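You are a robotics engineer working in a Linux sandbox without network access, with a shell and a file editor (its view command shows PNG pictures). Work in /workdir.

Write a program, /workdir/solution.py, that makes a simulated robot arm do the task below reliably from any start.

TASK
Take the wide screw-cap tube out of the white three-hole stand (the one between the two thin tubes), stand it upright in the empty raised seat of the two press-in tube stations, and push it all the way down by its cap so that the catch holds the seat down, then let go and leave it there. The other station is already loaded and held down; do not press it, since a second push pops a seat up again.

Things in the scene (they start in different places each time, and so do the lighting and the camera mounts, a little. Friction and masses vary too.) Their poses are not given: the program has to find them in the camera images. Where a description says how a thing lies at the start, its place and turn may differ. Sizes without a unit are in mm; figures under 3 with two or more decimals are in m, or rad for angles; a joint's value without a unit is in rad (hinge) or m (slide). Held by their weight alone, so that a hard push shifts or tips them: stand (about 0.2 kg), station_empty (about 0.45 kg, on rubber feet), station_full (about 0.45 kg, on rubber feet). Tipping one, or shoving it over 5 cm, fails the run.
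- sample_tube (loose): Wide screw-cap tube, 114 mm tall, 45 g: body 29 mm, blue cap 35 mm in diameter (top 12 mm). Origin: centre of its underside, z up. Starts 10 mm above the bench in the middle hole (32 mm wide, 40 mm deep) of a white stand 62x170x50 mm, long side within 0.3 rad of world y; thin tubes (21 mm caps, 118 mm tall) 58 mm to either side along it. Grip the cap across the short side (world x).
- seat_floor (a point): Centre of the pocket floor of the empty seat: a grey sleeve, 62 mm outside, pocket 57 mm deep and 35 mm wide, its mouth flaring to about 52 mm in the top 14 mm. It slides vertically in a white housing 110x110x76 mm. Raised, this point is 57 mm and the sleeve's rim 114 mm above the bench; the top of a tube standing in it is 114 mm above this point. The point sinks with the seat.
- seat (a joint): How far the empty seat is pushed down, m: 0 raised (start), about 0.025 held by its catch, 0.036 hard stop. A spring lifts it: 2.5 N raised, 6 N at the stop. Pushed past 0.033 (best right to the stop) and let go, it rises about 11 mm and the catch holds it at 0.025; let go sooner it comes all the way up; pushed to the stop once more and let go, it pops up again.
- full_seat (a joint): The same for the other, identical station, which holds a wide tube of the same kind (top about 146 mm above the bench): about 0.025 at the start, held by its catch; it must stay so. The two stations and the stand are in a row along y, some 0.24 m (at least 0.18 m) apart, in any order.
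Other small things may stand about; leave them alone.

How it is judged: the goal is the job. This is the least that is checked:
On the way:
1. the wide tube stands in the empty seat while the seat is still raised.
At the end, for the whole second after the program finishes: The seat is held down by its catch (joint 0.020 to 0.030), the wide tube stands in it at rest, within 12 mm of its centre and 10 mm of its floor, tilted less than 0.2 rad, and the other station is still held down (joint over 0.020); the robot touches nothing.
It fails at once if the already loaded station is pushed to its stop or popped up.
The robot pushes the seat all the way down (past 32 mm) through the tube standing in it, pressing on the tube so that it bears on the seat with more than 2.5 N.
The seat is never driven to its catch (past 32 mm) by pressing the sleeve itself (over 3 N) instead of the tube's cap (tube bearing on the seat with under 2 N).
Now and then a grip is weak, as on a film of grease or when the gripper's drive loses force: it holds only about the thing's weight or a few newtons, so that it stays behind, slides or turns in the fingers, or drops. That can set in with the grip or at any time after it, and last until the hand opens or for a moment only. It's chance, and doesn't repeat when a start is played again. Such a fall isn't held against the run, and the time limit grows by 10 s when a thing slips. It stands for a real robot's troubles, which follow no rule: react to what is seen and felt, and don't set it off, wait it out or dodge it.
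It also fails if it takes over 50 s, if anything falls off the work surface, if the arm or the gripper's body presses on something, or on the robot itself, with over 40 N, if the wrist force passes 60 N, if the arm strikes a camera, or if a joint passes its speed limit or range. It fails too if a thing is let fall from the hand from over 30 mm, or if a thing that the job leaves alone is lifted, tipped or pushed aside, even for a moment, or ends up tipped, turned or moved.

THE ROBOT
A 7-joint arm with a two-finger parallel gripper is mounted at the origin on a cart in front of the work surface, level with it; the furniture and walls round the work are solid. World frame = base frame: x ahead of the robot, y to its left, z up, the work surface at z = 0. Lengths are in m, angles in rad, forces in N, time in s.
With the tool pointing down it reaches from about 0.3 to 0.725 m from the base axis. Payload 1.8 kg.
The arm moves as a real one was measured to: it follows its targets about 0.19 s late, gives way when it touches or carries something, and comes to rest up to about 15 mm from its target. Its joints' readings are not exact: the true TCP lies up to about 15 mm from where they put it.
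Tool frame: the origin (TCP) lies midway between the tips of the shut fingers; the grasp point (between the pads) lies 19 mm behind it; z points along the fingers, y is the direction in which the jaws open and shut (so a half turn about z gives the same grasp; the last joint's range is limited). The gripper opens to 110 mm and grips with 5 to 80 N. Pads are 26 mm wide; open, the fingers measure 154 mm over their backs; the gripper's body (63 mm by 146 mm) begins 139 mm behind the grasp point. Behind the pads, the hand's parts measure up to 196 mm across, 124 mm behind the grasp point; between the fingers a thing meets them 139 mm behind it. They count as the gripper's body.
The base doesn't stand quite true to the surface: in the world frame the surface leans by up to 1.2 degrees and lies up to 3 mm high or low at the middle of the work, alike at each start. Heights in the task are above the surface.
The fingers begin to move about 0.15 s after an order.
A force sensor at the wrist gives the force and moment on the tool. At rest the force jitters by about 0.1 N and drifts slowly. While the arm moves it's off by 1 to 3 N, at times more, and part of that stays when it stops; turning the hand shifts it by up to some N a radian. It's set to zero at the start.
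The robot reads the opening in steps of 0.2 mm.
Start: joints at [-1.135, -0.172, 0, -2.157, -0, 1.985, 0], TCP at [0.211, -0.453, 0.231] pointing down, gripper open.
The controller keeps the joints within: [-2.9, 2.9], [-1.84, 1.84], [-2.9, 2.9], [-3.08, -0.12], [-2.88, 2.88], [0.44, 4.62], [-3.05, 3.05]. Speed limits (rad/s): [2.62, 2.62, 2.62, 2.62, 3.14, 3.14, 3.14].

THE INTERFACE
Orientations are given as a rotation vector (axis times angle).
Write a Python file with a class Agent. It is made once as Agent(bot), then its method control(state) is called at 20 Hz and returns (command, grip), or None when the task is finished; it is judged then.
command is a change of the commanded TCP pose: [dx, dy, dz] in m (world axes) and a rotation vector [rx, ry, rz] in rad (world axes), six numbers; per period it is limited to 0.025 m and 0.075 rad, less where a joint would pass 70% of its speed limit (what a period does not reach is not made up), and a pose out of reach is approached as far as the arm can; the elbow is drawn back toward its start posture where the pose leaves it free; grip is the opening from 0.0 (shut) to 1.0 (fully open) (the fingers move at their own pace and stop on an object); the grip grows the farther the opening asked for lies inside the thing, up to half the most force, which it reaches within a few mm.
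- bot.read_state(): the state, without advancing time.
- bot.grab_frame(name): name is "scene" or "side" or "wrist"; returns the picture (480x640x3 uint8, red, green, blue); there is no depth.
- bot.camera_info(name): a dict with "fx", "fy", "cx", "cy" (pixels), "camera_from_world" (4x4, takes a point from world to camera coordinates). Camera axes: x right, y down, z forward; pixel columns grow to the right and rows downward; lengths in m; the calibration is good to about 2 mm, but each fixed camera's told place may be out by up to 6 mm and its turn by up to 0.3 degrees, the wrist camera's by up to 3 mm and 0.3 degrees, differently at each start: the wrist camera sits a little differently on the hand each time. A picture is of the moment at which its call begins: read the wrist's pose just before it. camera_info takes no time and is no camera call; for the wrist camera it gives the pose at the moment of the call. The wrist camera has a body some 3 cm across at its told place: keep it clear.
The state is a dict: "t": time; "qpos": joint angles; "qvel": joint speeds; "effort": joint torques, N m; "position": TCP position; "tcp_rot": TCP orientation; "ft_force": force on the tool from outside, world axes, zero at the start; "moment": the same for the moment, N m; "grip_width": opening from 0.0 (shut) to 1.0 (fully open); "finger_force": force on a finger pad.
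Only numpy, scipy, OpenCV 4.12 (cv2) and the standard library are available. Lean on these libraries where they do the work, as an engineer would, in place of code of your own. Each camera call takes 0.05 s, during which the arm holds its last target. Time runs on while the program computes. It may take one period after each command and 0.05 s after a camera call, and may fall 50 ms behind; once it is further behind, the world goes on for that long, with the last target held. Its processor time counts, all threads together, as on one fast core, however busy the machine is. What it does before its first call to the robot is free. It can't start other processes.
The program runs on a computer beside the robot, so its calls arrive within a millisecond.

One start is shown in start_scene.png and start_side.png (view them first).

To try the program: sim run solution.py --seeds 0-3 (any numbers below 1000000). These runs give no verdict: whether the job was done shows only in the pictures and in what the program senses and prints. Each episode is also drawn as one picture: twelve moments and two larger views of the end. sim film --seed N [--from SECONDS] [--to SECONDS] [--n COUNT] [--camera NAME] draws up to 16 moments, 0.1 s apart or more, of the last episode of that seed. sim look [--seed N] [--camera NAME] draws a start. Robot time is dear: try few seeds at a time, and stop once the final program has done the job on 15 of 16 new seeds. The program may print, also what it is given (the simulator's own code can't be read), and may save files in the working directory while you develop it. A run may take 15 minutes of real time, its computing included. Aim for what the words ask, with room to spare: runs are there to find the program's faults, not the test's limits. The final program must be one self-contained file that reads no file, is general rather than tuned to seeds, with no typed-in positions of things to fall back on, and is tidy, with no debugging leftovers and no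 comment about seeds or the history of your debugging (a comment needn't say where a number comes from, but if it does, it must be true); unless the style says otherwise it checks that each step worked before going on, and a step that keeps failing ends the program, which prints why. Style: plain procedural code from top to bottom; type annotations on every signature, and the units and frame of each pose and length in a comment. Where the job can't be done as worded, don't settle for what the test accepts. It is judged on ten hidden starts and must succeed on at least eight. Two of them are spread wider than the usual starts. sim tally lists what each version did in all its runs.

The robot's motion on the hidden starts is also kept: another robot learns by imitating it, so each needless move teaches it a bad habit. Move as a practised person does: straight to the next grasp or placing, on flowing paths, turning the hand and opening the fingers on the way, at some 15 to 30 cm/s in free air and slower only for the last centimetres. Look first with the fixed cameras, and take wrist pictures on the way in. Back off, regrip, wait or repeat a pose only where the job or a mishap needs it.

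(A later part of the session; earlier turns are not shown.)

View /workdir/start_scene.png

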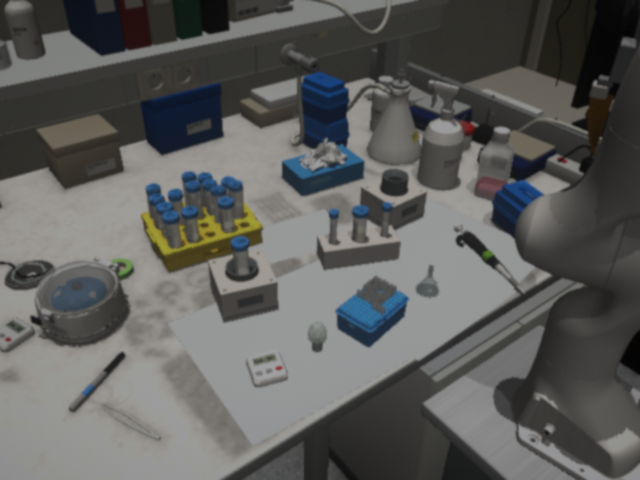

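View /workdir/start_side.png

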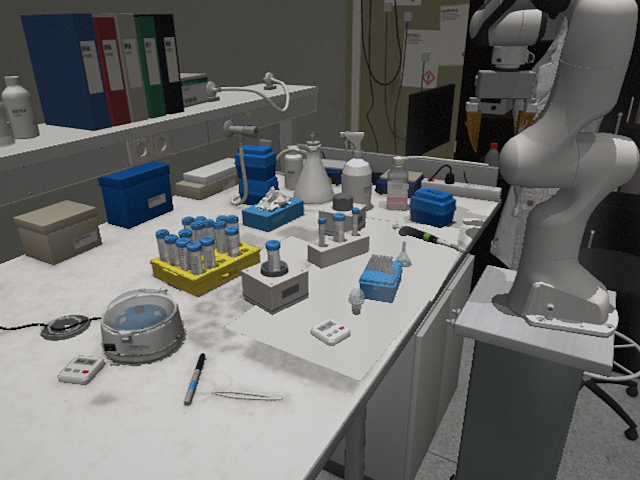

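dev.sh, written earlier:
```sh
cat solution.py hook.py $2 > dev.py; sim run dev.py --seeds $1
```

```bash
cd /workdir && cat -n solution.py | sed -n 1,480p
```

```bash
cd /workdir && cat -n solution.py | sed -n '481,$p'
```

```bash
cd /workdir && cat dev.sh hook.py summ.py sab_lay.py sab_drop.py; ls; du -sh runs; sim tally | tail -30
```

```text
     1	"""Move the wide tube from its stand into the empty press-in station and latch the seat.
     2	
     3	The fixed cameras find the stand and the stations; the wrist camera measures the cap, the
     4	seat and the tube in the hand on the way. The tube is stood in the raised seat and then
     5	pushed down with the shut fingertips on its cap. Each step is a generator that yields one
     6	command per period; do_job, at the bottom, calls them in order.
     7	
     8	Lengths are in m, angles in rad, forces in N and times in s. Positions are in the world
     9	frame unless a comment says otherwise. A pose is [x, y, z, yaw, swing, roll]: the TCP's
    10	world position, then intrinsic turns about z, x (the jaw axis) and y, away from DOWN.
    11	A tube or a sleeve is located by the centre of its top.
    12	"""
    13	from collections.abc import Generator
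    14	from dataclasses import dataclass, field
    15	from typing import Any
    16	
    17	import cv2
    18	import numpy as np
    19	from scipy.optimize import least_squares
    20	from scipy.spatial.transform import Rotation
    21	
    22	cv2.setNumThreads(1)
    23	
    24	Array = np.ndarray
    25	Command = tuple[Array, float]
    26	Steps = Generator[Command, None, Any]
    27	
    28	# Sizes of the things, m.
    29	TUBE_LENGTH = 0.114
    30	TUBE_RADIUS = 0.0145
    31	CAP_RADIUS = 0.0175
    32	CAP_HEIGHT = 0.012
    33	CAP_OUTLINE = 0.0167      # radius of the rounded cap as the wrist camera sees it
    34	SLEEVE_OUTLINE = 0.0315   # the same for the sleeve
    35	DOT_DEPTH = 0.110         # from the cap's top to the pale dot in the tube's bottom
    36	POCKET_DEPTH = 0.057
    37	THIN_TUBE_SPACING = 0.058
    38	LATCHED_TRAVEL = 0.025
    39	STOP_TRAVEL = 0.036
    40	
    41	# Heights above the bench, m.
    42	STAND_CAP_TOP = 0.124
    43	THIN_CAP_TOP = 0.118
    44	LOADED_CAP_TOP = 0.146
    45	HOUSING_TOP = 0.076
    46	RIM_TOP = 0.114
    47	SEATED_CAP_TOP = RIM_TOP - POCKET_DEPTH + TUBE_LENGTH
    48	CARRY_HEIGHT = LOADED_CAP_TOP + 0.02   # of the carried tube's bottom
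    49	SEARCH_HEIGHT = 0.25                   # of the TCP
    50	
    51	# The hand.
    52	DOWN = Rotation.from_euler("xz", [np.pi, -np.pi / 2])  # fingers down, jaws along world x
    53	UP = np.array([0.0, 0.0, 1.0])
    54	FULL_OPENING = 0.110      # m, as are the openings below
    55	APPROACH_OPENING = 0.066
    56	CLEAR_OPENING = 0.052
    57	GRIP_OPENING = 0.012
    58	PRESS_OPENING = 0.004
    59	TIP_CORNER = np.array([0.0115, 0.0558, 0.0])  # an open fingertip's visible corner; m, tool frame
    60	GRIP_DEPTH = 0.026        # m, from the cap's top down to the fingertips
    61	PICK_SWING = 0.4          # rad, most that the hand leans toward the cap of a lying tube
    62	
    63	# Forces, N.
    64	FIRM_GRIP = 15.0          # on a pad
    65	JAM_FORCE = 2.2           # the raised seat's spring gives way at 2.5
    66	STOP_FORCE = 10.0         # the spring gives 6 at the stop
    67	
    68	# The arm.
    69	PERIOD = 0.05             # s
    70	ARM_LAG = 0.195           # s
    71	CRUISE = 0.27             # m/s
    72	WRIST_REACH = 0.745       # m from the base axis, short of a straight elbow
    73	SAG_GAIN = np.array([0.1, 0.1, 0.12, 0.05, 0.05, 0.05])  # share of a pose error taken up per period
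    74	# Each joint's place on the link before it: x (m), quarter turns about x, z (m).
    75	LINKS = np.array([(0, 0, 0.333), (0, -1, 0), (0, 1, 0.316), (0.0825, 1, 0), (-0.0825, -1, 0.384),
    76	                  (0, 1, 0), (0.088, 1, 0)])
    77	FLANGE_REACH, TCP_REACH = 0.107, 0.3483   # m, along the last joint's axis
    78	# True joint angles minus their readings, calibrated from wrist pictures; rad.
    79	JOINT_OFFSETS = np.array([0.0048, -0.0021, 0.0033, -0.0059, 0.0272, 0.0089, 0.0027])
    80	# The arm's give, fitted to its recorded motion: springs and dampers at the joints and the flange.
    81	JOINT_STIFFNESS = np.array([58.0, 40.0, 134.0, 31.0, 42.0, 26.0, 8.8])   # N m / rad
    82	JOINT_DAMPING = np.array([10.8, 8.6, 17.0, 7.1, 4.6, 2.4, 1.2])          # N m s / rad
    83	JOINT_FRICTION = np.array([0.54, 1.17, 0.72, 0.90, 0.97, 0.79, 0.24])    # N m
    84	FLANGE_STIFFNESS = np.repeat([357.0, 10.5], 3)                           # N / m, then N m / rad
    85	FLANGE_DAMPING = np.repeat([32.0, 1.5], 3)                               # N s / m, then N m s / rad
    86	
    87	# The search grid on the bench spans the arm's reach; m, world frame.
    88	GRID_STEP = 0.004
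    89	GRID_X = np.arange(0.30, 0.745, GRID_STEP)
    90	GRID_Y = np.arange(-0.48, 0.48, GRID_STEP)
    91	
    92	
    93	ATTEMPTS = 4
    94	
    95	
    96	class Failure(Exception):
    97	    """A step could not be done; the message says why."""
    98	
    99	
   100	@dataclass
   101	class View:
   102	    image: Array        # RGB
   103	    projection: Array   # 3x4, world (m) to pixels
   104	    eye: Array          # camera centre; m, world frame
   105	    tcp: Array          # TCP when the picture was taken; m, world frame
   106	    hand: Rotation      # tool to world at that time
   107	
   108	
   109	@dataclass
   110	class Layout:
   111	    tube: Array         # top of the wide tube's cap in the stand; m, world frame
   112	    yaw: float          # turn of the stand's long side from world y; rad
   113	    seat: Array         # centre of the empty sleeve's rim; m, world frame
   114	    loaded: Array       # top of the cap in the other station; m, world frame
   115	    views: list[View]   # the fixed cameras' first pictures
   116	
   117	
   118	@dataclass
   119	class Hold:
   120	    top: Array          # top of the gripped cap; m, tool frame
   121	    axis: Array         # direction from the tube's bottom to its cap; tool frame
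   122	    choices: Array      # grid of directions that the axis may take; tool frame
   123	    evidence: Array     # for each of them, from the recent pictures
   124	
   125	
   126	@dataclass
   127	class Arm:
   128	    bot: Any
   129	    state: dict                     # as returned by sense
   130	    origin: Array                   # pose from which the strokes count
   131	    sent: tuple[Array, Rotation]    # TCP position (m, world frame) and hand rotation last commanded
   132	    history: list[Array]            # [time, *pose asked for]
   133	    strokes: list = field(default_factory=list)   # (start, duration, change of pose)
   134	    sag: Array = field(default_factory=lambda: np.zeros(6))      # pose reached minus pose asked for
   135	    sliding: Array = field(default_factory=lambda: np.zeros(7))  # each joint's direction, -1 to 1
   136	    lever: Array = field(default_factory=lambda: np.zeros(3))    # point to keep on course; m, tool frame
   137	    mount_error: Array = field(default_factory=lambda: np.zeros(3))  # wrist camera's; m, tool frame
   138	    touching: bool = False          # bearing on something, so that height errors are not sag
   139	    opening: float = FULL_OPENING   # m, asked of the fingers
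   140	
   141	
   142	# ---------------------------------------------------------------- motion
   143	
   144	def jacobians(angles: Array) -> tuple[Array, Array]:
   145	    """Motion of the TCP and of the flange (m, then rad; world axes) per rad of each joint."""
   146	    place, frame, places, axes = np.zeros(3), np.eye(3), [], []
   147	    turns = Rotation.from_euler("XZ", np.c_[LINKS[:, 1] * np.pi / 2, angles]).as_matrix()
   148	    for (x, _, z), turn in zip(LINKS, turns):
   149	        place, frame = place + x * frame[:, 0], frame @ turn
   150	        place = place + z * frame[:, 2]
   151	        places.append(place)
   152	        axes.append(frame[:, 2])
   153	    tcp, flange = (np.c_[np.cross(axes, place + reach * axes[-1] - places), axes].T
   154	                   for reach in (TCP_REACH, FLANGE_REACH))
   155	    return tcp, flange
   156	
   157	
   158	def sense(state: dict) -> dict:
   159	    """The state with "position" (m, world frame) and "hand" (tool to world) calibrated."""
   160	    tcp, flange = jacobians(state["qpos"])
   161	    error = tcp @ JOINT_OFFSETS
   162	    hand = Rotation.from_rotvec(error[3:]) * Rotation.from_rotvec(state["tcp_rot"])
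   163	    return {**state, "position": state["position"] + error[:3], "hand": hand, "jacobians": (tcp, flange)}
   164	
   165	
   166	def hand_rotation(pose: Array) -> Rotation:
   167	    """Tool-to-world rotation of a pose."""
   168	    return Rotation.from_euler("ZXY", pose[3:]) * DOWN
   169	
   170	
   171	def read_pose(state: dict) -> Array:
   172	    """The pose of a sensed state."""
   173	    return np.r_[state["position"], (state["hand"] * DOWN.inv()).as_euler("ZXY")]
   174	
   175	
   176	def twist(start: Array, end: Array) -> Array:
   177	    """Shift (m) and rotation vector (rad), in world axes, from one pose to another."""
   178	    return np.r_[end[:3] - start[:3], (hand_rotation(end) * hand_rotation(start).inv()).as_rotvec()]
   179	
   180	
   181	def apart(a: Array, b: Array) -> float:
   182	    """Level distance between two world points, m."""
   183	    return float(np.linalg.norm(a[:2] - b[:2]))
   184	
   185	
   186	def progress(elapsed: float, duration: float) -> float:
   187	    """Share of a stroke done: cosine ramps with a steady speed between them."""
   188	    ramp = min(0.45, duration / 2)
   189	    if elapsed > duration / 2:
   190	        return 1.0 - progress(duration - elapsed, duration)
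   191	    if elapsed > ramp:
   192	        return (elapsed - ramp / 2) / (duration - ramp)
   193	    return max(0.0, elapsed - ramp / np.pi * np.sin(np.pi * elapsed / ramp)) / (2 * (duration - ramp))
   194	
   195	
   196	def planned(arm: Arm, time: float = np.inf) -> Array:
   197	    """The pose planned for a time; by default, the one where all strokes end."""
   198	    return arm.origin + sum(progress(np.clip(time - start, 0.0, span), span) * change
   199	                            for start, span, change in arm.strokes)
   200	
   201	
   202	def stroke(arm: Arm, change: Array, duration: float, delay: float = 0.0) -> None:
   203	    """Add a smooth change of the leading numbers of the pose; overlapping strokes blend."""
   204	    past = arm.state["t"] - 2 * ARM_LAG
   205	    arm.origin = arm.origin + sum(old for start, span, old in arm.strokes if start + span <= past)
   206	    arm.strokes = [(start, span, old) for start, span, old in arm.strokes if start + span > past]
   207	    arm.strokes.append((arm.state["t"] + delay, duration, np.pad(change, (0, 6 - len(change)))))
   208	
   209	
   210	def aim(arm: Arm, goal: Array, duration: float) -> None:
   211	    """Make the motion end at goal: the leading two, three or all numbers of a pose."""
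   212	    stroke(arm, goal - planned(arm)[:len(goal)], duration)
   213	
   214	
   215	def travel(arm: Arm, goal: Array, delay: float = 0.0) -> float:
   216	    """Plan a move through free air to a pose; returns the time at which it will be commanded."""
   217	    change = goal - planned(arm)
   218	    duration = 0.45 + max(np.linalg.norm(change[:3]) / CRUISE, np.linalg.norm(change[3:]) / 1.0, 0.2)
   219	    stroke(arm, change, duration, delay)
   220	    return arm.state["t"] + delay + duration
   221	
   222	
   223	def halt(arm: Arm) -> None:
   224	    """Give up the rest of the planned motion."""
   225	    arm.origin, arm.strokes = planned(arm, arm.state["t"]), []
   226	
   227	
   228	def time_left(arm: Arm) -> float:
   229	    """Time until the last stroke has been commanded."""
   230	    return max((start + span - arm.state["t"] for start, span, _ in arm.strokes), default=-1.0)
   231	
   232	
   233	def friction_lead(arm: Arm, time: float, correction: Array) -> Array:
   234	    """The twist by which the target must lead so that joint friction does not bend the path."""
   235	    tcp, flange = arm.state["jacobians"]
   236	    inverse = np.linalg.pinv(tcp, rcond=0.02)
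   237	    speed = inverse @ twist(planned(arm, time - PERIOD), planned(arm, time + PERIOD)) / (2 * PERIOD)
   238	    arm.sliding = np.clip(arm.sliding + (speed * PERIOD + 0.6 * inverse @ correction) / 0.001, -1, 1)
   239	    stiffness = np.diag(JOINT_STIFFNESS) + flange.T * FLANGE_STIFFNESS @ flange
   240	    damping = np.diag(JOINT_DAMPING) + flange.T * FLANGE_DAMPING @ flange
   241	    torque = 0.9 * JOINT_FRICTION * arm.sliding + 0.5 * (damping - 0.155 * stiffness) @ speed
   242	    return tcp @ np.linalg.solve(stiffness, torque)
   243	
   244	
   245	def update_sag(arm: Arm) -> Array:
   246	    """Learn how far the arm stays from what it was asked one lag ago; returns the change."""
   247	    then, pose, past = arm.state["t"] - ARM_LAG, read_pose(arm.state), np.array(arm.history)
   248	    error = pose - [np.interp(then, past[:, 0], column) for column in past.T[1:]] - arm.sag
   249	    error[:3] += arm.state["hand"].apply(arm.lever) - hand_rotation(planned(arm, then)).apply(arm.lever)
   250	    error[2] *= not arm.touching
   251	    error[3] = (error[3] + np.pi) % (2 * np.pi) - np.pi
   252	    arm.sag += SAG_GAIN * error
   253	    return SAG_GAIN * error
   254	
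   255	
   256	def tick(arm: Arm) -> Steps:
   257	    """Command one period of the plan, allowing for the arm's sag and friction."""
   258	    now = arm.state["t"]
   259	    arm.history = arm.history[-16:] + [np.r_[now, arm.history[-1][1:]]]
   260	    lead = friction_lead(arm, now + PERIOD, -update_sag(arm))
   261	    ask = planned(arm, now + PERIOD) - arm.sag
   262	    arm.history.append(np.r_[now + 0.99 * PERIOD, ask])
   263	    shift = ask[:3] + lead[:3] - arm.sent[0]
   264	    turn = (Rotation.from_rotvec(lead[3:]) * hand_rotation(ask) * arm.sent[1].inv()).as_rotvec()
   265	    command = np.r_[shift, turn] / max(1.0, np.linalg.norm(shift) / 0.0245, np.linalg.norm(turn) / 0.07)
   266	    arm.sent = (arm.sent[0] + command[:3], Rotation.from_rotvec(command[3:]) * arm.sent[1])
   267	    yield command, arm.opening / FULL_OPENING
   268	
   269	
   270	def run_for(arm: Arm, duration: float) -> Steps:
   271	    """Follow the plan for a time."""
   272	    end = arm.state["t"] + duration
   273	    while arm.state["t"] < end - 1e-3:
   274	        yield from tick(arm)
   275	
   276	
   277	def run_until_force(arm: Arm, limit: float) -> Steps:
   278	    """Follow the plan to its end, or halt when the upward force has grown by limit."""
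   279	    rest = arm.state["ft_force"][2]
   280	    while time_left(arm) > -ARM_LAG:
   281	        yield from tick(arm)
   282	        if arm.state["ft_force"][2] - rest > limit:
   283	            halt(arm)
   284	            return
   285	
   286	
   287	def empty_handed(arm: Arm) -> bool:
   288	    """Whether the gripping fingers have closed on nothing."""
   289	    return arm.state["grip_width"] * FULL_OPENING < GRIP_OPENING + 0.006
   290	
   291	
   292	# ---------------------------------------------------------------- cameras
   293	
   294	def look(arm: Arm, camera: str) -> View:
   295	    """Take a picture and note where the camera and the hand were."""
   296	    told, info = arm.bot.read_state(), arm.bot.camera_info(camera)
   297	    image = arm.bot.grab_frame(camera)
   298	    arm.state = {**arm.state, "t": arm.bot.read_state()["t"]}
   299	    state, mount = sense(told), np.asarray(info["camera_from_world"])
   300	    turn, eye = mount[:3, :3], -mount[:3, :3].T @ mount[:3, 3]
   301	    if camera == "wrist":
   302	        error = state["hand"] * Rotation.from_rotvec(told["tcp_rot"]).inv()
   303	        turn = turn @ error.inv().as_matrix()
   304	        eye = state["position"] + error.apply(eye - told["position"]) + state["hand"].apply(arm.mount_error)
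   305	    lens = np.array([[info["fx"], 0, info["cx"]], [0, info["fy"], info["cy"]], [0, 0, 1]])
   306	    return View(image, lens @ np.c_[turn, -turn @ eye], eye, state["position"], state["hand"])
   307	
   308	
   309	def project(view: View, points: Array) -> Array:
   310	    """Pixels of world points."""
   311	    scaled = points @ view.projection[:, :3].T + view.projection[:, 3]
   312	    return scaled[..., :2] / scaled[..., 2:]
   313	
   314	
   315	def rays(view: View, pixels: Array) -> Array:
   316	    """World directions, of unit depth, through rows of pixels."""
   317	    return np.c_[pixels, np.ones(len(pixels))] @ np.linalg.inv(view.projection[:, :3]).T
   318	
   319	
   320	def at_height(view: View, pixel: Array, height: float) -> Array:
   321	    """The world point (m) seen at a pixel, given its height."""
   322	    ray = rays(view, pixel.reshape(1, 2))[0]
   323	    return view.eye + ray * (height - view.eye[2]) / ray[2]
   324	
   325	
   326	def sample(values: Array, pixels: Array) -> Array:
   327	    """Values of an image at a two-dimensional array of pixels."""
   328	    return cv2.remap(values, pixels.astype(np.float32), None, cv2.INTER_LINEAR,
   329	                     borderMode=cv2.BORDER_REPLICATE)
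   330	
   331	
   332	def ring(radius: float, height: float, angles: Array) -> Array:
   333	    """Points on a level circle round the z axis, m."""
   334	    return np.c_[radius * np.cos(angles), radius * np.sin(angles), np.full(len(angles), height)]
   335	
   336	
   337	def calibrate_wrist(view: View) -> Array:
   338	    """The wrist camera's offset from its told place (m, tool frame), from the open fingertips."""
   339	    corners = []
   340	    for side in (-1, 1):
   341	        u, v = project(view, view.tcp + view.hand.apply(TIP_CORNER * [1, side, 1])).round().astype(int)
   342	        patch = cv2.resize(view.image[v - 14:v + 26, u - 16:u + 16, 2], None, fx=4, fy=4,
   343	                           interpolation=cv2.INTER_CUBIC)
   344	        _, dark = cv2.threshold(patch, 0, 1, cv2.THRESH_BINARY_INV + cv2.THRESH_OTSU)
   345	        _, labels, stats, _ = cv2.connectedComponentsWithStats(dark)
   346	        rows, columns = np.nonzero(labels == 1 + stats[1:, cv2.CC_STAT_AREA].argmax())
   347	        tip = np.argsort(rows + side * columns)[:12]
   348	        corners.append([u - 16.375 + columns[tip].mean() / 4, v - 14.375 + rows[tip].mean() / 4])
   349	    sight = view.hand.inv().apply(rays(view, np.array(corners)))
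   350	    sight /= sight[:, 2:]
   351	    depth = 2 * TIP_CORNER[1] / (sight[1, 1] - sight[0, 1])
   352	    error = TIP_CORNER * [1, 0, 1] - depth * sight.mean(0) - view.hand.inv().apply(view.eye - view.tcp)
   353	    return error if np.abs(error).max() < 0.006 else np.zeros(3)
   354	
   355	
   356	# ---------------------------------------------------------------- fixed cameras
   357	
   358	def colour_maps(image: Array) -> tuple[Array, Array, Array]:
   359	    """Blueness (0 to 1), colourfulness (0 to 1) and log brightness, balanced on the bench."""
   360	    smooth = cv2.GaussianBlur(image, (0, 0), 0.7).astype(np.float32) + 4
   361	    smooth /= np.median(smooth[240:400:4, 100:340:4].reshape(-1, 3), axis=0)
   362	    red, green, blue = cv2.split(smooth)
   363	    high, low = cv2.max(cv2.max(red, green), blue), cv2.min(cv2.min(red, green), blue)
   364	    return (np.clip(((blue - red) / (blue + red) - 0.1) / 0.25, 0, 1),
   365	            np.clip(((high - low) / (high + low) - 0.12) / 0.15, 0, 1), np.log(green))
   366	
   367	
   368	def on_grid(view: View, values: Array, points: Array) -> Array:
   369	    """Image values at a model's points (m from its foot), for the model in every grid cell."""
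   370	    layers = []
   371	    for x, y, z in points:
   372	        plane = np.array([[0, GRID_STEP, GRID_X[0] + x], [GRID_STEP, 0, GRID_Y[0] + y],
   373	                          [0, 0, z], [0, 0, 1]])
   374	        layers.append(cv2.warpPerspective(
   375	            values, view.projection @ plane, (len(GRID_Y), len(GRID_X)),
   376	            flags=cv2.WARP_INVERSE_MAP | cv2.INTER_LINEAR, borderMode=cv2.BORDER_REPLICATE))
   377	    return np.array(layers)
   378	
   379	
   380	def shifted(score: Array, offset: Array) -> Array:
   381	    """A grid's values at a world offset (x, y in m) from each cell."""
   382	    move = np.array([[1, 0, offset[1] / GRID_STEP], [0, 1, offset[0] / GRID_STEP]])
   383	    return cv2.warpAffine(score, move, score.shape[::-1], flags=cv2.WARP_INVERSE_MAP | cv2.INTER_LINEAR)
   384	
   385	
   386	def score_view(view: View, yaws: Array) -> Array:
   387	    """Grids of likeness to the empty station, the loaded one, and the stand at each yaw."""
   388	    blue, colour, light = colour_maps(view.image)
   389	    facing = np.arctan2(view.eye[1] - GRID_Y.mean(), view.eye[0] - GRID_X.mean())
   390	    around = np.arange(6) * np.pi / 3
   391	    beside = facing + np.array([-np.pi / 2, np.pi / 2])
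   392	    front = facing + np.linspace(-1.1, 1.1, 5)
   393	
   394	    # A station is a dark grey sleeve in an evenly bright housing.
   395	    housing = on_grid(view, light, ring(0.045, HOUSING_TOP, facing + np.linspace(-1.7, 1.7, 7)))
   396	    bright = housing.mean(0) - housing.std(0)
   397	    points = np.vstack([ring(0.029, HOUSING_TOP + 0.009, front), ring(0.029, RIM_TOP - 0.012, front),
   398	                        ring(0.018, RIM_TOP, around), RIM_TOP * UP])
   399	    sleeve = on_grid(view, light, points)
   400	    empty = bright - sleeve.mean(0) - sleeve.std(0) - on_grid(view, colour, points[::2]).mean(0)
   401	    loaded = (on_grid(view, blue, ring(0.011, LOADED_CAP_TOP - 0.004, around)).mean(0)
   402	              - on_grid(view, colour, np.outer([0.105, 0.09], UP)).mean(0)
   403	              + np.minimum(bright - on_grid(view, light, ring(0.030, 0.084, front)).mean(0), 0.8))
   404	
   405	    # The stand is three blue caps in line, on colourless tubes in a colourless block.
   406	    wide = (on_grid(view, blue, ring(0.011, STAND_CAP_TOP - 0.004, around)).mean(0)
   407	            - on_grid(view, colour, np.outer([0.085, 0.07, 0.05], UP)).mean(0)
   408	            - 0.6 * on_grid(view, blue, ring(0.028, THIN_CAP_TOP, beside)).mean(0))
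   409	    thin = (on_grid(view, blue, [THIN_CAP_TOP * UP])[0]
   410	            - 0.5 * on_grid(view, blue, ring(0.018, THIN_CAP_TOP, beside)).mean(0)
   411	            - 0.5 * on_grid(view, blue, np.outer([0.09, 0.075], UP)).mean(0)
   412	            - 0.5 * on_grid(view, colour, ring(0.015, 0.05, around)).mean(0))
   413	    thin = cv2.GaussianBlur(cv2.dilate(thin, np.ones((3, 3))), (3, 3), 0.6)
   414	    stands = [wide + 0.7 * (shifted(thin, along) + shifted(thin, -along))
   415	              for along in ring(THIN_TUBE_SPACING, 0.0, yaws + np.pi / 2)]
   416	    return np.array([empty, loaded, *stands])
   417	
   418	
   419	def survey(views: list[View]) -> Layout:
   420	    """Find the stand and the stations; the second view may disagree by a few cells."""
   421	    yaws = np.linspace(-1.2, 1.2, 25)
   422	    scores = np.array([first + cv2.dilate(second, np.ones((5, 5)))
   423	                       for first, second in zip(*(score_view(view, yaws) for view in views))])
   424	    found = {}
   425	    for name, layers, least in (("loaded station", scores[1:2], 2.0), ("stand", scores[2:], 2.5),
   426	                                ("empty station", scores[:1], 0.2)):
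   427	        layer, i, j = np.unravel_index(layers.argmax(), layers.shape)
   428	        if layers[layer, i, j] < least:
   429	            raise Failure(f"the fixed cameras do not show the {name}")
   430	        found[name] = (GRID_X[i], GRID_Y[j], layer)
   431	        scores[:, np.hypot(GRID_X[:, None] - GRID_X[i], GRID_Y - GRID_Y[j]) < 0.12] = -np.inf
   432	    return Layout(np.r_[found["stand"][:2], STAND_CAP_TOP], yaws[found["stand"][2]],
   433	                  np.r_[found["empty station"][:2], RIM_TOP],
   434	                  np.r_[found["loaded station"][:2], LOADED_CAP_TOP], views)
   435	
   436	
   437	def find_stray_cap(layout: Layout, views: list[View]) -> Array | None:
   438	    """Middle (m, world frame) of a cap that shows where the first pictures had none."""
   439	    # The tube lies on the bench, or stands on it or in the seat.
   440	    heights = [CAP_RADIUS, TUBE_LENGTH - CAP_HEIGHT / 2, SEATED_CAP_TOP - CAP_HEIGHT / 2]
   441	    scores = np.zeros((len(heights), len(GRID_X), len(GRID_Y)))
   442	    for first, view in zip(layout.views, views):
   443	        before = cv2.dilate(colour_maps(first.image)[0], np.ones((3, 3)))
   444	        blue = colour_maps(view.image)[0]
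   445	        boxes = cv2.dilate(cv2.erode(blue, np.ones((19, 19))), np.ones((39, 39)))
   446	        fresh = cv2.GaussianBlur(np.clip(blue - np.maximum(before, boxes), 0, 1), (0, 0), 3.0)
   447	        scores += np.sqrt(on_grid(view, fresh, np.outer(heights, UP)))
   448	    scores[0] *= 1.2   # what only one camera shows is taken to lie on the bench
   449	    level, i, j = np.unravel_index(scores.argmax(), scores.shape)
   450	    return np.array([GRID_X[i], GRID_Y[j], heights[level]]) if scores.max() > 0.55 else None
   451	
   452	
   453	# ---------------------------------------------------------------- wrist camera
   454	
   455	def outline(view: View, top: Array, radius: float, height: float) -> tuple[Array, Array]:
   456	    """Pixels and outward normals of an upright cylinder's outline."""
   457	    outward = ring(1.0, 0.0, np.arange(48) * np.pi / 24)
   458	    points = top + radius * outward - np.outer(outward @ (top - view.eye) < 0, height * UP)
   459	    pixels = project(view, points)
   460	    normals = project(view, points + 0.001 * outward) - pixels
   461	    return pixels, normals / np.linalg.norm(normals, axis=1, keepdims=True)
   462	
   463	
   464	def outline_errors(top: Array, eye: Array, slopes: Array, radius: float, height: float,
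   465	                   expected_z: float) -> Array:
   466	    """How far sight lines (dxy/dz) miss grazing a cylinder, in units of the usual noise."""
   467	    at_top, drop = eye[:2] + slopes * (top[2] - eye[2]) - top[:2], -slopes * height
   468	    share = np.clip(-(at_top * drop).sum(1) / (drop * drop).sum(1), 0, 1)
   469	    miss = np.linalg.norm(at_top + share[:, None] * drop, axis=1) - radius
   470	    return np.r_[miss / 0.0004, (top[2] - expected_z) / 0.02]
   471	
   472	
   473	def fit_cylinder(view: View, likeness: Array, darkness: Array, hidden: Array, guess: Array,
   474	                 radius: float, height: float, search: float) -> Array | None:
   475	    """Top of the upright cylinder within search pixels of guess.
   476	
   477	    It is found by its likeness and measured on its darkness, leaving out hidden pixels.
   478	    """
   479	    pixels, normals = outline(view, guess, radius, height)
   480	    steps = np.arange(-search, search + 1, 2.0)
```

```text
   481	    shifts = np.stack(np.meshgrid(steps, steps), -1).reshape(-1, 1, 2)
   482	    moved, inward = (pixels + shifts)[:, ::2], -3 * normals[::2]
   483	    contrast = np.clip(sample(likeness, moved + inward) - sample(likeness, moved - inward), -0.5, 0.5)
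   484	    best = (contrast * (1 - sample(hidden, moved))).sum(1).argmax()
   485	    top = at_height(view, project(view, guess) + shifts[best], guess[2])
   486	    for reach, values in ((6.0, likeness), (3.5, darkness)):
   487	        pixels, normals = outline(view, top, radius, height)
   488	        offsets = np.arange(-reach, reach + 0.01, 0.25)
   489	        lines = pixels[:, None] + offsets[:, None] * normals[:, None]
   490	        profile, like = sample(values, lines), sample(likeness, lines)
   491	        edge = (profile[:, :-8] - profile[:, 8:]).argmax(1)
   492	        clear = ((sample(hidden, lines).max(1) < 0.5) & (like[:, 0] - like[:, -1] > 0.12)
   493	                 & (edge > 0) & (edge < len(offsets) - 9))
   494	        if clear.sum() < 14:
   495	            return None
   496	        sight = rays(view, (pixels + offsets[edge + 4, None] * normals)[clear])
   497	        fit = least_squares(outline_errors, top, loss="cauchy", x_scale=0.001, ftol=1e-2, max_nfev=10,
   498	                            args=(view.eye, sight[:, :2] / sight[:, 2:], radius, height, guess[2]))
   499	        top = fit.x
   500	    return top if (np.abs(fit.fun) < 2).sum() >= 18 and abs(top[2] - guess[2]) < 0.03 else None
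   501	
   502	
   503	def blueness(view: View) -> Array:
   504	    """Per pixel: about 0.6 on a cap, 0 on grey and -0.6 on the orange fingers."""
   505	    red, _, blue = cv2.split(view.image)
   506	    return cv2.subtract(blue, red, dtype=cv2.CV_32F) / (cv2.add(blue, red, dtype=cv2.CV_32F) + 10)
   507	
   508	
   509	def find_cap(view: View, guess: Array, axis: Array = UP, search: float = 36.0) -> Array | None:
   510	    """Top of the wide cap near guess, on a tube that points along axis (world frame)."""
   511	    lean = Rotation.align_vectors(axis, UP)[0]
   512	    along_tube = View(view.image, view.projection @ np.r_[np.c_[lean.as_matrix(), guess], [[0, 0, 0, 1]]],
   513	                      lean.inv().apply(view.eye - guess), view.tcp, view.hand)
   514	    blue = blueness(view)
   515	    top = fit_cylinder(along_tube, np.maximum(blue, 0), -view.image[..., 0].astype(np.float32),
   516	                       (blue < -0.22).astype(np.float32), np.zeros(3), CAP_OUTLINE, CAP_HEIGHT, search)
   517	    return None if top is None else guess + lean.apply(top)
   518	
   519	
   520	def dot_likeness(view: View, points: Array) -> Array:
   521	    """For a grid of world points, how well each shows the pale dot in the tube's bottom."""
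   522	    pixels = project(view, points)
   523	    light = cv2.GaussianBlur(view.image[..., 2].astype(np.float32), (0, 0), 0.7) + 10
   524	    steps = np.log([sample(light, pixels + 3 * outward) / sample(light, pixels + 6.5 * outward)
   525	                    for outward in ring(1.0, 0.0, np.arange(12) * np.pi / 6)[:, :2]])
   526	    return steps.mean(0) / (steps.std(0) + 0.02)
   527	
   528	
   529	def find_sleeve(view: View, guess: Array, ends: Array | None = None) -> Array | None:
   530	    """Centre of the raised sleeve's rim near guess, seen past a tube with the given two ends."""
   531	    blue = blueness(view)
   532	    hidden = ((blue < -0.22) | (blue > 0.25)).astype(np.float32)
   533	    if ends is not None:
   534	        wall = np.vstack([end + ring(TUBE_RADIUS + 0.002, 0.0, np.arange(12) * np.pi / 6) for end in ends])
   535	        cv2.fillConvexPoly(hidden, cv2.convexHull(project(view, wall).astype(np.int32)), 1.0)
   536	    green = view.image[..., 1].astype(np.float32)
   537	    return fit_cylinder(view, -cv2.log(green + 10), -green, hidden, guess, SLEEVE_OUTLINE,
   538	                        RIM_TOP - HOUSING_TOP, 36.0)
   539	
   540	
   541	def find_lying_tube(view: View, guess: Array) -> tuple[Array, float] | None:
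   542	    """Middle of a lying tube's cap near guess, and the yaw that points tool x along the tube to it."""
   543	    _, labels, stats, centres = cv2.connectedComponentsWithStats((blueness(view) > 0.25).astype(np.uint8))
   544	    scale = np.linalg.norm(project(view, guess + [0.001, 0, 0]) - project(view, guess)) / 0.001  # pixels per m
   545	    size = stats[:, cv2.CC_STAT_AREA] / (2 * CAP_RADIUS * CAP_HEIGHT * scale ** 2)
   546	    distance = np.linalg.norm(centres - project(view, guess), axis=1) / scale
   547	    distance[(size < 0.5) | (size > 3.5)] = np.inf
   548	    if distance.min() > 0.045:
   549	        return None
   550	    cap = at_height(view, centres[distance.argmin()], guess[2])
   551	
   552	    # The body shows as two parallel edges that run from the cap, one tube's width apart.
   553	    yaws = np.arange(0, 2 * np.pi, 0.02)
   554	    along, across = ring(1.0, 0.0, yaws + np.pi / 2)[:, None], ring(1.0, 0.0, yaws)[:, None]
   555	    spine = cap - 0.002 * UP + np.arange(0.015, 0.085, 0.003)[:, None] * along
   556	    light = np.log(view.image.astype(np.float32) + 10)
   557	    edges = [np.abs(sample(light, project(view, spine + side * (TUBE_RADIUS + 0.002) * across))
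   558	                    - sample(light, project(view, spine + side * (TUBE_RADIUS - 0.002) * across)))
   559	             for side in (-1, 1)]
   560	    score = np.prod([np.minimum(edge, 0.25).mean((1, 2)) for edge in edges], axis=0)
   561	    return cap, float(yaws[score.argmax()])
   562	
   563	
   564	# ---------------------------------------------------------------- the steps of the job
   565	
   566	def reach_upright(arm: Arm, cap: Array, yaw: float) -> Steps:
   567	    """Put the open fingers round the cap whose top is near cap; returns that top as measured."""
   568	    arm.opening = APPROACH_OPENING
   569	    arrival = travel(arm, np.r_[cap[:2], planned(arm)[2], yaw, 0.0, 0.0])
   570	    stroke(arm, (cap[2] + 0.025 - planned(arm)[2]) * UP, 1.15, delay=arrival - arm.state["t"] - 0.55)
   571	    yield from run_for(arm, arrival - arm.state["t"] - 0.35)
   572	
   573	    sightings, lowering = 0, False
   574	    while not (lowering and arm.state["position"][2] < cap[2] + 0.008):
   575	        if arm.state["t"] > arrival + 3.0:
   576	            return None
   577	        seen = find_cap(look(arm, "wrist"), cap)
   578	        if seen is not None and apart(seen, cap) < 0.035:
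   579	            cap, sightings = seen, sightings + 1
   580	            aim(arm, cap - GRIP_DEPTH * UP if lowering else cap[:2], 0.4)
   581	        if (not lowering and sightings >= 2 and arm.state["t"] > arrival + 0.1
   582	                and apart(arm.state["position"], cap) < 0.015):
   583	            aim(arm, cap - GRIP_DEPTH * UP, 0.85)
   584	            lowering = True
   585	        yield from run_for(arm, 2 * PERIOD)
   586	
   587	    arm.opening = CLEAR_OPENING
   588	    while time_left(arm) > -0.8 and (apart(arm.state["position"], cap) > 0.004
   589	                                     or arm.state["position"][2] > cap[2] - GRIP_DEPTH + 0.006):
   590	        yield from tick(arm)
   591	    return cap
   592	
   593	
   594	def reach_lying(arm: Arm, cap: Array) -> Steps:
   595	    """Put the open fingers round a lying tube's cap (middle near cap); returns its top and axis."""
   596	    arm.opening = APPROACH_OPENING
   597	    goal = np.r_[cap[:2], CARRY_HEIGHT, planned(arm)[3], 0.0, 0.0]
   598	    for _ in range(2):
   599	        room = WRIST_REACH - np.linalg.norm(cap[:2])
   600	        if room < 0:
   601	            raise Failure("the tube has rolled out of reach")
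   602	        yield from run_for(arm, travel(arm, goal) - arm.state["t"] + ARM_LAG)
   603	        seen = find_lying_tube(look(arm, "wrist"), cap)
   604	        if seen is None:
   605	            return None
   606	        cap, heading = seen
   607	        # At this yaw the cap points away from the base and the last joint is in mid-range.
   608	        outward = np.arctan2(cap[1], cap[0]) + np.pi / 2
   609	        turn = np.clip((heading - outward + np.pi) % (2 * np.pi) - np.pi, -2.8, 2.8)
   610	        swing = min(PICK_SWING, room / (TCP_REACH * max(np.cos(turn) + 0.1, 0.1)))
   611	        goal = np.r_[cap[:2], CARRY_HEIGHT, outward + turn, swing, 0.0]
   612	
   613	    axis = ring(1.0, (CAP_RADIUS - TUBE_RADIUS) / TUBE_LENGTH, goal[3:4] - np.pi / 2)[0]
   614	    arm.opening = 2 * CAP_RADIUS + 0.013
   615	    aim(arm, goal[:2] - 0.003 * axis[:2], 0.5)
   616	    aim(arm, np.r_[planned(arm)[:2], cap[2] - 0.009, goal[3:]], 2.0)
   617	    yield from run_until_force(arm, 5.0)
   618	    if arm.state["position"][2] > cap[2] - 0.003:
   619	        aim(arm, goal, 1.0)
   620	        yield from run_for(arm, 1.0)
   621	        raise Failure("there is no room for the fingers beside the dropped tube")
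   622	    return cap + CAP_HEIGHT / 2 * axis, axis
   623	
   624	
   625	def new_hold(top: Array, axis: Array) -> Hold:
   626	    """The hold on a tube just gripped (top in m and axis, tool frame), which may yet turn a little."""
   627	    swings, rolls = np.meshgrid(np.arange(-0.24, 0.241, 0.004), np.arange(-0.048, 0.049, 0.004))
   628	    turns = np.outer(swings, [0, 1, 0]) + np.outer(rolls, np.cross(axis, [0, 1, 0]))
   629	    return Hold(top, axis, Rotation.from_rotvec(turns).apply(axis).reshape(*swings.shape, 3), np.zeros(swings.shape))
   630	
   631	
   632	def close_fingers(arm: Arm, top: Array, axis: Array) -> Steps:
   633	    """Grip the tube with the given top and axis (world frame); returns the hold, if it is firm."""
   634	    for _ in range(2):
   635	        arm.opening, arm.touching = GRIP_OPENING, True
   636	        deadline = arm.state["t"] + 0.7
   637	        while arm.state["finger_force"] < FIRM_GRIP and arm.state["t"] < deadline:
   638	            yield from tick(arm)
   639	        arm.touching = False
   640	        if arm.state["finger_force"] >= FIRM_GRIP and not empty_handed(arm):
   641	            return new_hold(*arm.state["hand"].inv().apply([top - arm.state["position"], axis]))
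   642	        arm.opening = CLEAR_OPENING
   643	        yield from run_for(arm, 0.4)
   644	    return None
   645	
   646	
   647	def watch_tube(arm: Arm, hold: Hold) -> View:
   648	    """Take a wrist picture and update where the tube sits in the hand."""
   649	    view = look(arm, "wrist")
   650	    top = find_cap(view, view.tcp + view.hand.apply(hold.top), view.hand.apply(hold.axis), search=14.0)
   651	    if top is not None:
   652	        change = view.hand.inv().apply(top - view.tcp) - hold.top
   653	        hold.top = hold.top + change * (1.0 if np.linalg.norm(change) > 0.003 else 0.4)
   654	        dots = view.tcp + (hold.top - DOT_DEPTH * hold.choices) @ view.hand.as_matrix().T
   655	        hold.evidence += 0.3 * (dot_likeness(view, dots) - hold.evidence)
   656	        favour = hold.evidence - 3 * np.linalg.norm(hold.choices - hold.axis, axis=-1)
   657	        if favour.max() > 0.8:
   658	            hold.axis = hold.choices[np.unravel_index(favour.argmax(), favour.shape)]
   659	    arm.lever = hold.top - TUBE_LENGTH * hold.axis
   660	    return view
   661	
   662	
   663	def lift_upright(arm: Arm, hold: Hold) -> Steps:
   664	    """Start the tube straight up; if the grip gives way at once, put it back and return False."""
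   665	    start, depth = planned(arm), hold.top[2]
   666	    bottom = (arm.state["position"] + arm.state["hand"].apply(hold.top))[2] - TUBE_LENGTH
   667	    stroke(arm, 0.045 * UP, 0.8)
   668	    stroke(arm, (CARRY_HEIGHT - bottom - 0.045) * UP, 0.85, delay=0.4)
   669	    for count in range(12):
   670	        yield from tick(arm)
   671	        if count in (6, 9):
   672	            watch_tube(arm, hold)
   673	        slipping = arm.state["finger_force"] < FIRM_GRIP or hold.top[2] > depth + 0.008
   674	        if slipping and arm.state["position"][2] < start[2] + 0.022:
   675	            halt(arm)
   676	            aim(arm, start, 0.5)
   677	            yield from run_until_force(arm, 4.0)
   678	            arm.opening = CLEAR_OPENING
   679	            yield from run_for(arm, 0.3)
   680	            return False
   681	    yield from run_for(arm, 0.1)
   682	    return True
   683	
   684	
   685	def leaning(arm: Arm) -> bool:
   686	    """Whether the plan ends with the hand leaning far over, as it does with a tube picked up lying."""
   687	    return planned(arm)[4] < -2 * PICK_SWING
   688	
   689	
   690	def carry(arm: Arm, hold: Hold, layout: Layout) -> Steps:
   691	    """Set off for the seat, turning the tube upright; returns the arrival time, or None on a drop."""
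   692	    axis = hold.axis
   693	    goal = np.r_[layout.seat[:2], CARRY_HEIGHT, 0.0, 0.0, 0.0]
   694	    if axis[0] > -axis[2]:
   695	        # The hand has to lean: away from the loaded station, and back the farther out the seat is.
   696	        back = np.interp(np.linalg.norm(goal[:2]), [0.45, 0.70], [0.1, 0.7])
   697	        side = back if layout.loaded[1] < layout.seat[1] else np.pi - back
   698	        goal[3:5] = np.arctan2(goal[1], goal[0]) + side, -np.arctan2(axis[0], -axis[2])
   699	    goal[:3] -= hand_rotation(goal).apply(hold.top - TUBE_LENGTH * axis)
   700	    arrival = travel(arm, goal)
   701	    while arm.state["t"] < arrival - 0.6:
   702	        watch_tube(arm, hold)
   703	        yield from run_for(arm, min(4 * PERIOD, arrival - 0.6 - arm.state["t"]))
   704	        if empty_handed(arm):
   705	            return None
   706	    return arrival
   707	
   708	
   709	def line_up(arm: Arm, hold: Hold, seat: Array, arrival: float) -> Steps:
   710	    """Steer the tube's bottom down into the seat's mouth; returns the rim's centre, or None on a drop."""
   711	    # A leaning hand cannot see the sleeve; search has then measured it from above.
   712	    sightings, stage = [seat, seat] if leaning(arm) else [], 0
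   713	    while not empty_handed(arm):
   714	        view = watch_tube(arm, hold)
   715	        ends = view.tcp + view.hand.apply([hold.top, arm.lever])
   716	        seen = None if leaning(arm) else find_sleeve(view, seat, ends)
   717	        if seen is not None and apart(seen, seat) < 0.035:
   718	            sightings.append(seen)
   719	            seat = np.median(sightings[-3:], axis=0)
   720	        mouth = seat - hand_rotation(planned(arm)).apply(arm.lever)   # TCP with the bottom at the rim
   721	        aim(arm, mouth[:2], 0.3)
   722	        height, miss = ends[1, 2] - seat[2], apart(ends[1], seat)
   723	        if stage == 0 and len(sightings) >= 2 and arm.state["t"] > arrival - 0.2:
   724	            aim(arm, mouth + 0.002 * UP, 1.15)
   725	            stage = 1
   726	        elif stage == 1 and time_left(arm) < 0.5 and miss < (0.004 if height > 0.012 else 0.002):
   727	            aim(arm, mouth - POCKET_DEPTH * UP, 1.3)
   728	            stage = 2
   729	        elif stage == 2 and height < 0.008:
   730	            return seat
   731	        if arm.state["t"] > arrival + 5.0:
   732	            raise Failure("could not line the tube up with the seat")
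   733	        yield from run_for(arm, 2 * PERIOD)
   734	    return None
   735	
   736	
   737	def insert(arm: Arm, seat: Array) -> Steps:
   738	    """Finish lowering the tube onto the pocket's floor, without pushing the seat down."""
   739	    floor, free = planned(arm)[:3], []
   740	    retries = np.vstack([ring(0.0035, 0.0, np.arange(4) * np.pi / 2), ring(0.007, 0.0, np.arange(7) * 0.9)])
   741	    for offset in (*retries, None):
   742	        forces = []
   743	        while time_left(arm) > -0.1:
   744	            yield from tick(arm)
   745	            forces.append(arm.state["ft_force"][2])
   746	            free = free if len(free) >= 3 else list(forces)
   747	            depth = seat[2] - (arm.state["position"] + arm.state["hand"].apply(arm.lever))[2]
   748	            arm.touching = depth > POCKET_DEPTH - 0.012
   749	            if len(forces) >= 3 and np.mean(forces[-3:]) > np.mean(free) + JAM_FORCE and not arm.touching:
   750	                break
   751	        else:
   752	            return
   753	
   754	        # Caught on the mouth: going on would latch the seat with the tube not in it.
   755	        halt(arm)
   756	        stroke(arm, (floor[2] + POCKET_DEPTH + 0.003 - planned(arm)[2]) * UP, 0.45)
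   757	        yield from run_for(arm, 0.35)
   758	        if offset is not None:
   759	            aim(arm, (floor + offset)[:2], 0.3)
   760	            yield from run_for(arm, 0.35)
   761	            aim(arm, floor + offset, 1.4)
   762	    raise Failure("the tube keeps catching on the seat's mouth")
   763	
   764	
   765	def let_go(arm: Arm, seat: Array) -> Steps:
   766	    """Leave the tube standing in the seat and rise over it; returns its top, if it is seen."""
   767	    cap = seat + (SEATED_CAP_TOP - RIM_TOP) * UP
   768	    arm.opening = CLEAR_OPENING + 0.004
   769	    yield from run_for(arm, 0.1)
   770	    arm.touching, arm.lever = False, np.zeros(3)
   771	    if leaning(arm):
   772	        stroke(arm, 0.045 * UP, 0.6, delay=0.1)
   773	        yield from run_for(arm, travel(arm, np.r_[cap + 0.025 * UP, 0, 0, 0], delay=0.45) - arm.state["t"] + ARM_LAG)
   774	    else:
   775	        aim(arm, cap + 0.010 * UP, 0.55)
   776	        yield from run_for(arm, 0.5)
   777	    for _ in range(3):
   778	        seen = find_cap(look(arm, "wrist"), cap)
   779	        if seen is not None and apart(seen, seat) < 0.02:
   780	            return seen
   781	        yield from run_for(arm, 2 * PERIOD)
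   782	    return None
   783	
   784	
   785	def search(arm: Arm, layout: Layout) -> Steps:
   786	    """Find the lost tube, measuring the seat from above on the way; returns the middle of its cap."""
   787	    print(f"{arm.state['t']:.1f} s: the tube is not in the hand; looking for it")
   788	    halt(arm)
   789	    arm.opening, arm.touching, arm.lever = APPROACH_OPENING, False, np.zeros(3)
   790	    yield from run_for(arm, 0.35)
   791	    seen = find_cap(look(arm, "wrist"), layout.tube)
   792	    if seen is not None and np.linalg.norm(seen - layout.tube) < 0.025 and abs(seen[2] - STAND_CAP_TOP) < 0.012:
   793	        return seen - CAP_HEIGHT / 2 * UP   # it has stayed in the stand
   794	
   795	    rise = SEARCH_HEIGHT - planned(arm)[2]
   796	    stroke(arm, rise * UP, 0.45 + abs(rise) / CRUISE)
   797	    yield from run_for(arm, abs(rise) / CRUISE + 0.2)
   798	    for share in (1.0, 0.65):
   799	        arrival = travel(arm, np.r_[share * layout.seat[:2], SEARCH_HEIGHT, 0.0, 0.0, 0.0])
   800	        yield from run_for(arm, arrival - arm.state["t"] + ARM_LAG)
   801	        seen = find_sleeve(look(arm, "wrist"), layout.seat) if share == 1.0 else None
   802	        if seen is not None and apart(seen, layout.seat) < 0.035:
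   803	            layout.seat = seen
   804	        last = None
   805	        for _ in range(6):
   806	            cap = find_stray_cap(layout, [look(arm, "scene"), look(arm, "side")])
   807	            if cap is None:
   808	                break
   809	            if last is not None and apart(cap, last) < 0.006:
   810	                return cap
   811	            last = cap
   812	            yield from run_for(arm, 0.2)
   813	    raise Failure("the tube slipped away and is not to be seen at rest within reach")
   814	
   815	
   816	def pick_up(arm: Arm, cap: Array, yaw: float) -> Steps:
   817	    """Grip and lift the tube whose cap has its middle near cap; returns the hold, or None."""
   818	    if cap[2] < TUBE_LENGTH / 2:
   819	        lying = yield from reach_lying(arm, cap)
   820	        hold = None if lying is None else (yield from close_fingers(arm, *lying))
   821	        if hold is not None:
   822	            stroke(arm, (CARRY_HEIGHT + 0.04 - cap[2]) * UP, 1.3)
   823	            yield from run_for(arm, 1.0)
   824	        return hold
   825	    top = yield from reach_upright(arm, cap + CAP_HEIGHT / 2 * UP, yaw)
   826	    if top is None:
   827	        return None
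   828	    for _ in range(2):
   829	        hold = yield from close_fingers(arm, top, UP)
   830	        if hold is None or (yield from lift_upright(arm, hold)):
   831	            return hold
   832	    return None
   833	
   834	
   835	def load_seat(arm: Arm, layout: Layout) -> Steps:
   836	    """Stand the tube in the raised seat; returns its top, with the open fingers just above."""
   837	    cap = layout.tube - CAP_HEIGHT / 2 * UP
   838	    for _ in range(ATTEMPTS):
   839	        if apart(cap, layout.seat) < 0.035:
   840	            seat = layout.seat   # it has slipped into the seat
   841	        else:
   842	            hold = yield from pick_up(arm, cap, layout.yaw)
   843	            arrival = None if hold is None else (yield from carry(arm, hold, layout))
   844	            seat = None if arrival is None else (yield from line_up(arm, hold, layout.seat, arrival))
   845	            if seat is not None:
   846	                layout.seat = seat
   847	                yield from insert(arm, seat)
   848	        top = None if seat is None else (yield from let_go(arm, seat))
   849	        if top is not None:
   850	            return top
   851	        cap = yield from search(arm, layout)
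   852	    raise Failure("could not bring the tube to the seat")
   853	
   854	
   855	def latch_seat(arm: Arm, top: Array, seat: Array) -> Steps:
   856	    """Push the cap at top down to the stop and see that it stays low against seat, the raised rim."""
   857	    for _ in range(ATTEMPTS):
   858	        aim(arm, top[:2], 0.3)
   859	        while arm.state["position"][2] < top[2] - 0.003 and time_left(arm) > -0.5:
   860	            yield from tick(arm)
   861	        arm.opening = PRESS_OPENING
   862	        yield from run_for(arm, 0.1)
   863	        aim(arm, top - (STOP_TRAVEL + 0.024) * UP, 1.45)
   864	        yield from run_for(arm, 0.45)
   865	        arm.touching = True
   866	        yield from run_until_force(arm, STOP_FORCE)
   867	        aim(arm, top + 0.02 * UP, 0.9)
   868	        yield from run_for(arm, 0.6)
   869	        arm.opening, arm.touching = CLEAR_OPENING, False
   870	        yield from run_for(arm, 0.45)
   871	
   872	        for _ in range(3):
   873	            seen = find_cap(look(arm, "wrist"), top - LATCHED_TRAVEL / 2 * UP)
   874	            if seen is not None:
   875	                break
   876	            yield from run_for(arm, 2 * PERIOD)
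   877	        else:
   878	            raise Failure("the cap is not to be seen after the push")
   879	        if seen[2] < seat[2] + SEATED_CAP_TOP - RIM_TOP - LATCHED_TRAVEL / 2:
   880	            return
   881	        top = seen
   882	    raise Failure("the catch does not hold the seat down")
   883	
   884	
   885	def do_job(arm: Arm) -> Steps:
   886	    """The whole task, from the first look to the latched seat."""
   887	    arm.mount_error = calibrate_wrist(look(arm, "wrist"))
   888	    layout = survey([look(arm, "scene"), look(arm, "side")])
   889	    arm.state = sense(arm.bot.read_state())
   890	    top = yield from load_seat(arm, layout)
   891	    yield from latch_seat(arm, top, layout.seat)
   892	    print(f"{arm.state['t']:.1f} s: the tube stands in the latched seat")
   893	
   894	
   895	class Agent:
   896	    def __init__(self, bot: Any) -> None:
   897	        state = sense(bot.read_state())
   898	        pose = read_pose(state)
   899	        self.arm = Arm(bot, state, pose, (state["position"], state["hand"]), [np.r_[state["t"] - PERIOD, pose]])
   900	        self.job = do_job(self.arm)
   901	
   902	    def control(self, state: dict) -> Command | None:
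   903	        self.arm.state = sense(state)
   904	        try:
   905	            return next(self.job, None)
   906	        except Failure as failure:
   907	            print(f"Stopped: {failure}")
   908	            return None
```

```text
cat solution.py hook.py $2 > dev.py; sim run dev.py --seeds $1 > last.log 2>&1; cat last.log >> all.log; cat last.log

# ---- development logging
import pickle as _pk, time as _tm
_LOG=[];_EV=[];_PICS=[];_A=[]
def _wrap(name):
    f=globals()[name]
    def g(*a,**k):
        r=f(*a,**k); t=_A[0].bot.read_state()['t']
        if name=='look': _PICS.append((t,a[1],dict(vars(r))))
        else: _EV.append((t,name,({k:v for k,v in vars(r).items() if k!='views'} if hasattr(r,'__dict__') else r),len(_PICS)-1))
        return r
    globals()[name]=g
def _wrapg(name):
    f=globals()[name]
    def g(*a,**k):
        _EV.append((_A[0].state['t'],'>'+name,None,len(_PICS)-1))
        r=yield from f(*a,**k)
        return r
    globals()[name]=g
import inspect as _in
for _n,_f in list(globals().items()):
    if _n=='look' or _n.startswith(('find_','survey','calibrate')): _wrap(_n)
    elif _in.isgeneratorfunction(_f) and _n not in('tick','run_for','do_job','load_seat','pick_up'): _wrapg(_n)
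_Ag=Agent
class Agent(_Ag):
    def control(s,st):
        if not _A:_A.append(s.arm)
        try: r=super().control(st)
        except Exception:
            import traceback;print(traceback.format_exc());r=None
        _LOG.append((sense(st),planned(s.arm,st['t']-ARM_LAG),s.arm.lever.copy(),read_pose(sense(st)),s.arm.opening,s.arm.sent))
        if r is not None and '_sabotage' in globals(): r=_sabotage(s.arm,r)
        if r is None or st['t']>48.5:
            k=int(1e3*(abs(st['t'])))
            name='runs/%d.pkl'%(_tm.time_ns()//1000%10**10); print(name,'t=%.1f'%st['t'],[(round(e[0],1),e[1][1:]) for e in _EV if e[1][0]=='>'])
            [p[2].update(image=cv2.imdecode(cv2.imencode('.png',p[2]['image'][::4,::4])[1],1)) for p in _PICS[62:-4]]; _pk.dump((_LOG,_EV,_PICS),open(name,'wb')); return None
        return r
import pickle,sys,numpy as np,re,solution as S
np.set_printoptions(suppress=True,linewidth=200,precision=1,floatmode='fixed')
for line in sys.stdin:
    m=re.search(r'runs/\d+.pkl',line)
    if 'drawn' in line or 'printed' in line: continue
    print(re.sub(r"[(),']",'',line.rstrip().replace('peaks (forces smoothed over 0.04 s; joint_speed as a share of its limit):','').replace('run_until_force','ruf')))
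    if not m: continue
    L,E,Pc=pickle.load(open(m.group(),'rb'))
    held=[l for l in L if l[0]['finger_force']>.05 and abs(l[4]-S.GRIP_OPENING)<.001 or .02<l[4]<.04]
    if not held: continue
    t0,t1=held[0][0]['t'],held[-1][0]['t']
    c=np.array([Pc[k][2]['hand'].inv().apply(r-Pc[k][2]['tcp'])*1e3 for t,n,r,k in E if n=='find_cap' and r is not None and t0<t<t1])
    ff=[l[0]['finger_force'] for l in held[2:]]
    if len(c): print('      cap',c[0],c[-1],'lever',held[-1][2]*1e3,'ff %.1f..%.1f'%(min(ff),max(ff)),'miss',[n[5:] for t,n,r,k in E if n[0]=='f' and r is None and t>t0])
    sl=[r for t,n,r,k in E if n=='find_sleeve' and r is not None]
    if sl:
        ti=([0]+[e[0] for e in E if e[1]=='>line_up'])[-1]
        T=[(l[3][:3]+S.hand_rotation(l[3]).apply(l[2])-sl[-1],l[0]['ft_force']) for l in held if l[0]['t']>ti]
        a=[x[0][:2]*1e3 for x in T if -.022<x[0][2]<-.005];f=[x[1][2] for x in T if -.045<x[0][2]<.01]
        if a: print('      mouth',a[0],a[-1],'Fz %.1f..%.1f'%(min(f),max(f)),'end z %.1f'%(T[-1][0][2]*1e3),'Fend %.1f'%T[-1][1][2],'caps',*[(r-sl[-1])*1e3 for t,n,r,k in E if n=='find_cap' and r is not None and t>t1])
_c=carry;_N=[]
def carry(arm,hold,layout):
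    if _N: return (yield from _c(arm,hold,layout))
    _N.append(1);rg=np.random.default_rng();yaw=rg.uniform(2.1,2.5);sw=.45;print('lay',yaw,sw)
    spot=np.array([.38,.42]) if layout.tube[1]>0 or 1 else 0
    g=np.r_[spot,.26,yaw+.5,sw,0];yield from run_for(arm,travel(arm,g)-arm.state['t'])
    g[2]=.012-hand_rotation(g).apply(arm.lever)[2];yield from run_for(arm,travel(arm,g)-arm.state['t']+.3)
    arm.opening=.07;yield from run_for(arm,.6);return None
_D={'dt':np.random.default_rng().uniform(0.5,1.3)}
def _sabotage(arm,r):
    c=[e[0] for e in _EV if e[1]=='>carry']
    if c and c[0]+_D['dt']<arm.state['t']<c[0]+_D['dt']+.2: return r[0],0.36
    return r
all.log
ba.py
data
det.py
dev.py
dev.sh
grab.py
hook.py
idf.py
idf2.py
last.log
lean.py
off1.py
off2.py
off3.py
off4.py
off5.py
old_solution.py
ov.py
pics
plant.py
probe.py
pv.py
runs
sab_drop.py
sab_jam.py
sab_lay.py
show.py
solution.py
start_scene.png
start_side.png
summ.py
tip.py
tip2.py
tunable.py
tune.py
util.py
505M	runs
versions 1-5: 21 runs
version 6, dev.py: 1 runs, on seeds 0; peak wrist force 14 N, highest fall 0 mm, largest shift of a thing to be left alone 0 mm
version 7, dev.py: 12 runs, on seeds 1-12; peak wrist force 18 N, highest fall 58 mm, largest shift of a thing to be left alone 1 mm
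version 8, dev.py: 4 runs, on seeds 4-7; peak wrist force 16 N, highest fall 0 mm, largest shift of a thing to be left alone 2 mm
version 9, dev.py: 2 runs, on seeds 13-14; peak wrist force 16 N, highest fall 0 mm, largest shift of a thing to be left alone 1 mm
version 10, dev.py: 3 runs, on seeds 15-17; peak wrist force 31 N, highest fall 142 mm, largest shift of a thing to be left alone 0 mm
version 11, dev.py: 1 runs, on seeds 14; peak wrist force 4 N, highest fall 0 mm, largest shift of a thing to be left alone 0 mm
version 12, dev.py: 2 runs, on seeds 16-17; peak wrist force 2 N, highest fall 102 mm, largest shift of a thing to be left alone 0 mm
version 13, dev.py: 2 runs, on seeds 18-19; peak wrist force 16 N, highest fall 0 mm, largest shift of a thing to be left alone 1 mm
version 14, dev.py: 4 runs, on seeds 20-23; peak wrist force 16 N, highest fall 77 mm, largest shift of a thing to be left alone 10 mm
version 15, dev.py: 4 runs, on seeds 21-24; peak wrist force 14 N, highest fall 142 mm, largest shift of a thing to be left alone 6 mm
version 16, dev.py: 3 runs, on seeds 25-27; peak wrist force 9 N, highest fall 29 mm, largest shift of a thing to be left alone 118 mm
version 17, dev.py: 2 runs, on seeds 25-26; peak wrist force 6 N, highest fall 1 mm, largest shift of a thing to be left alone 0 mm
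The program as it stands hasn't run.
```

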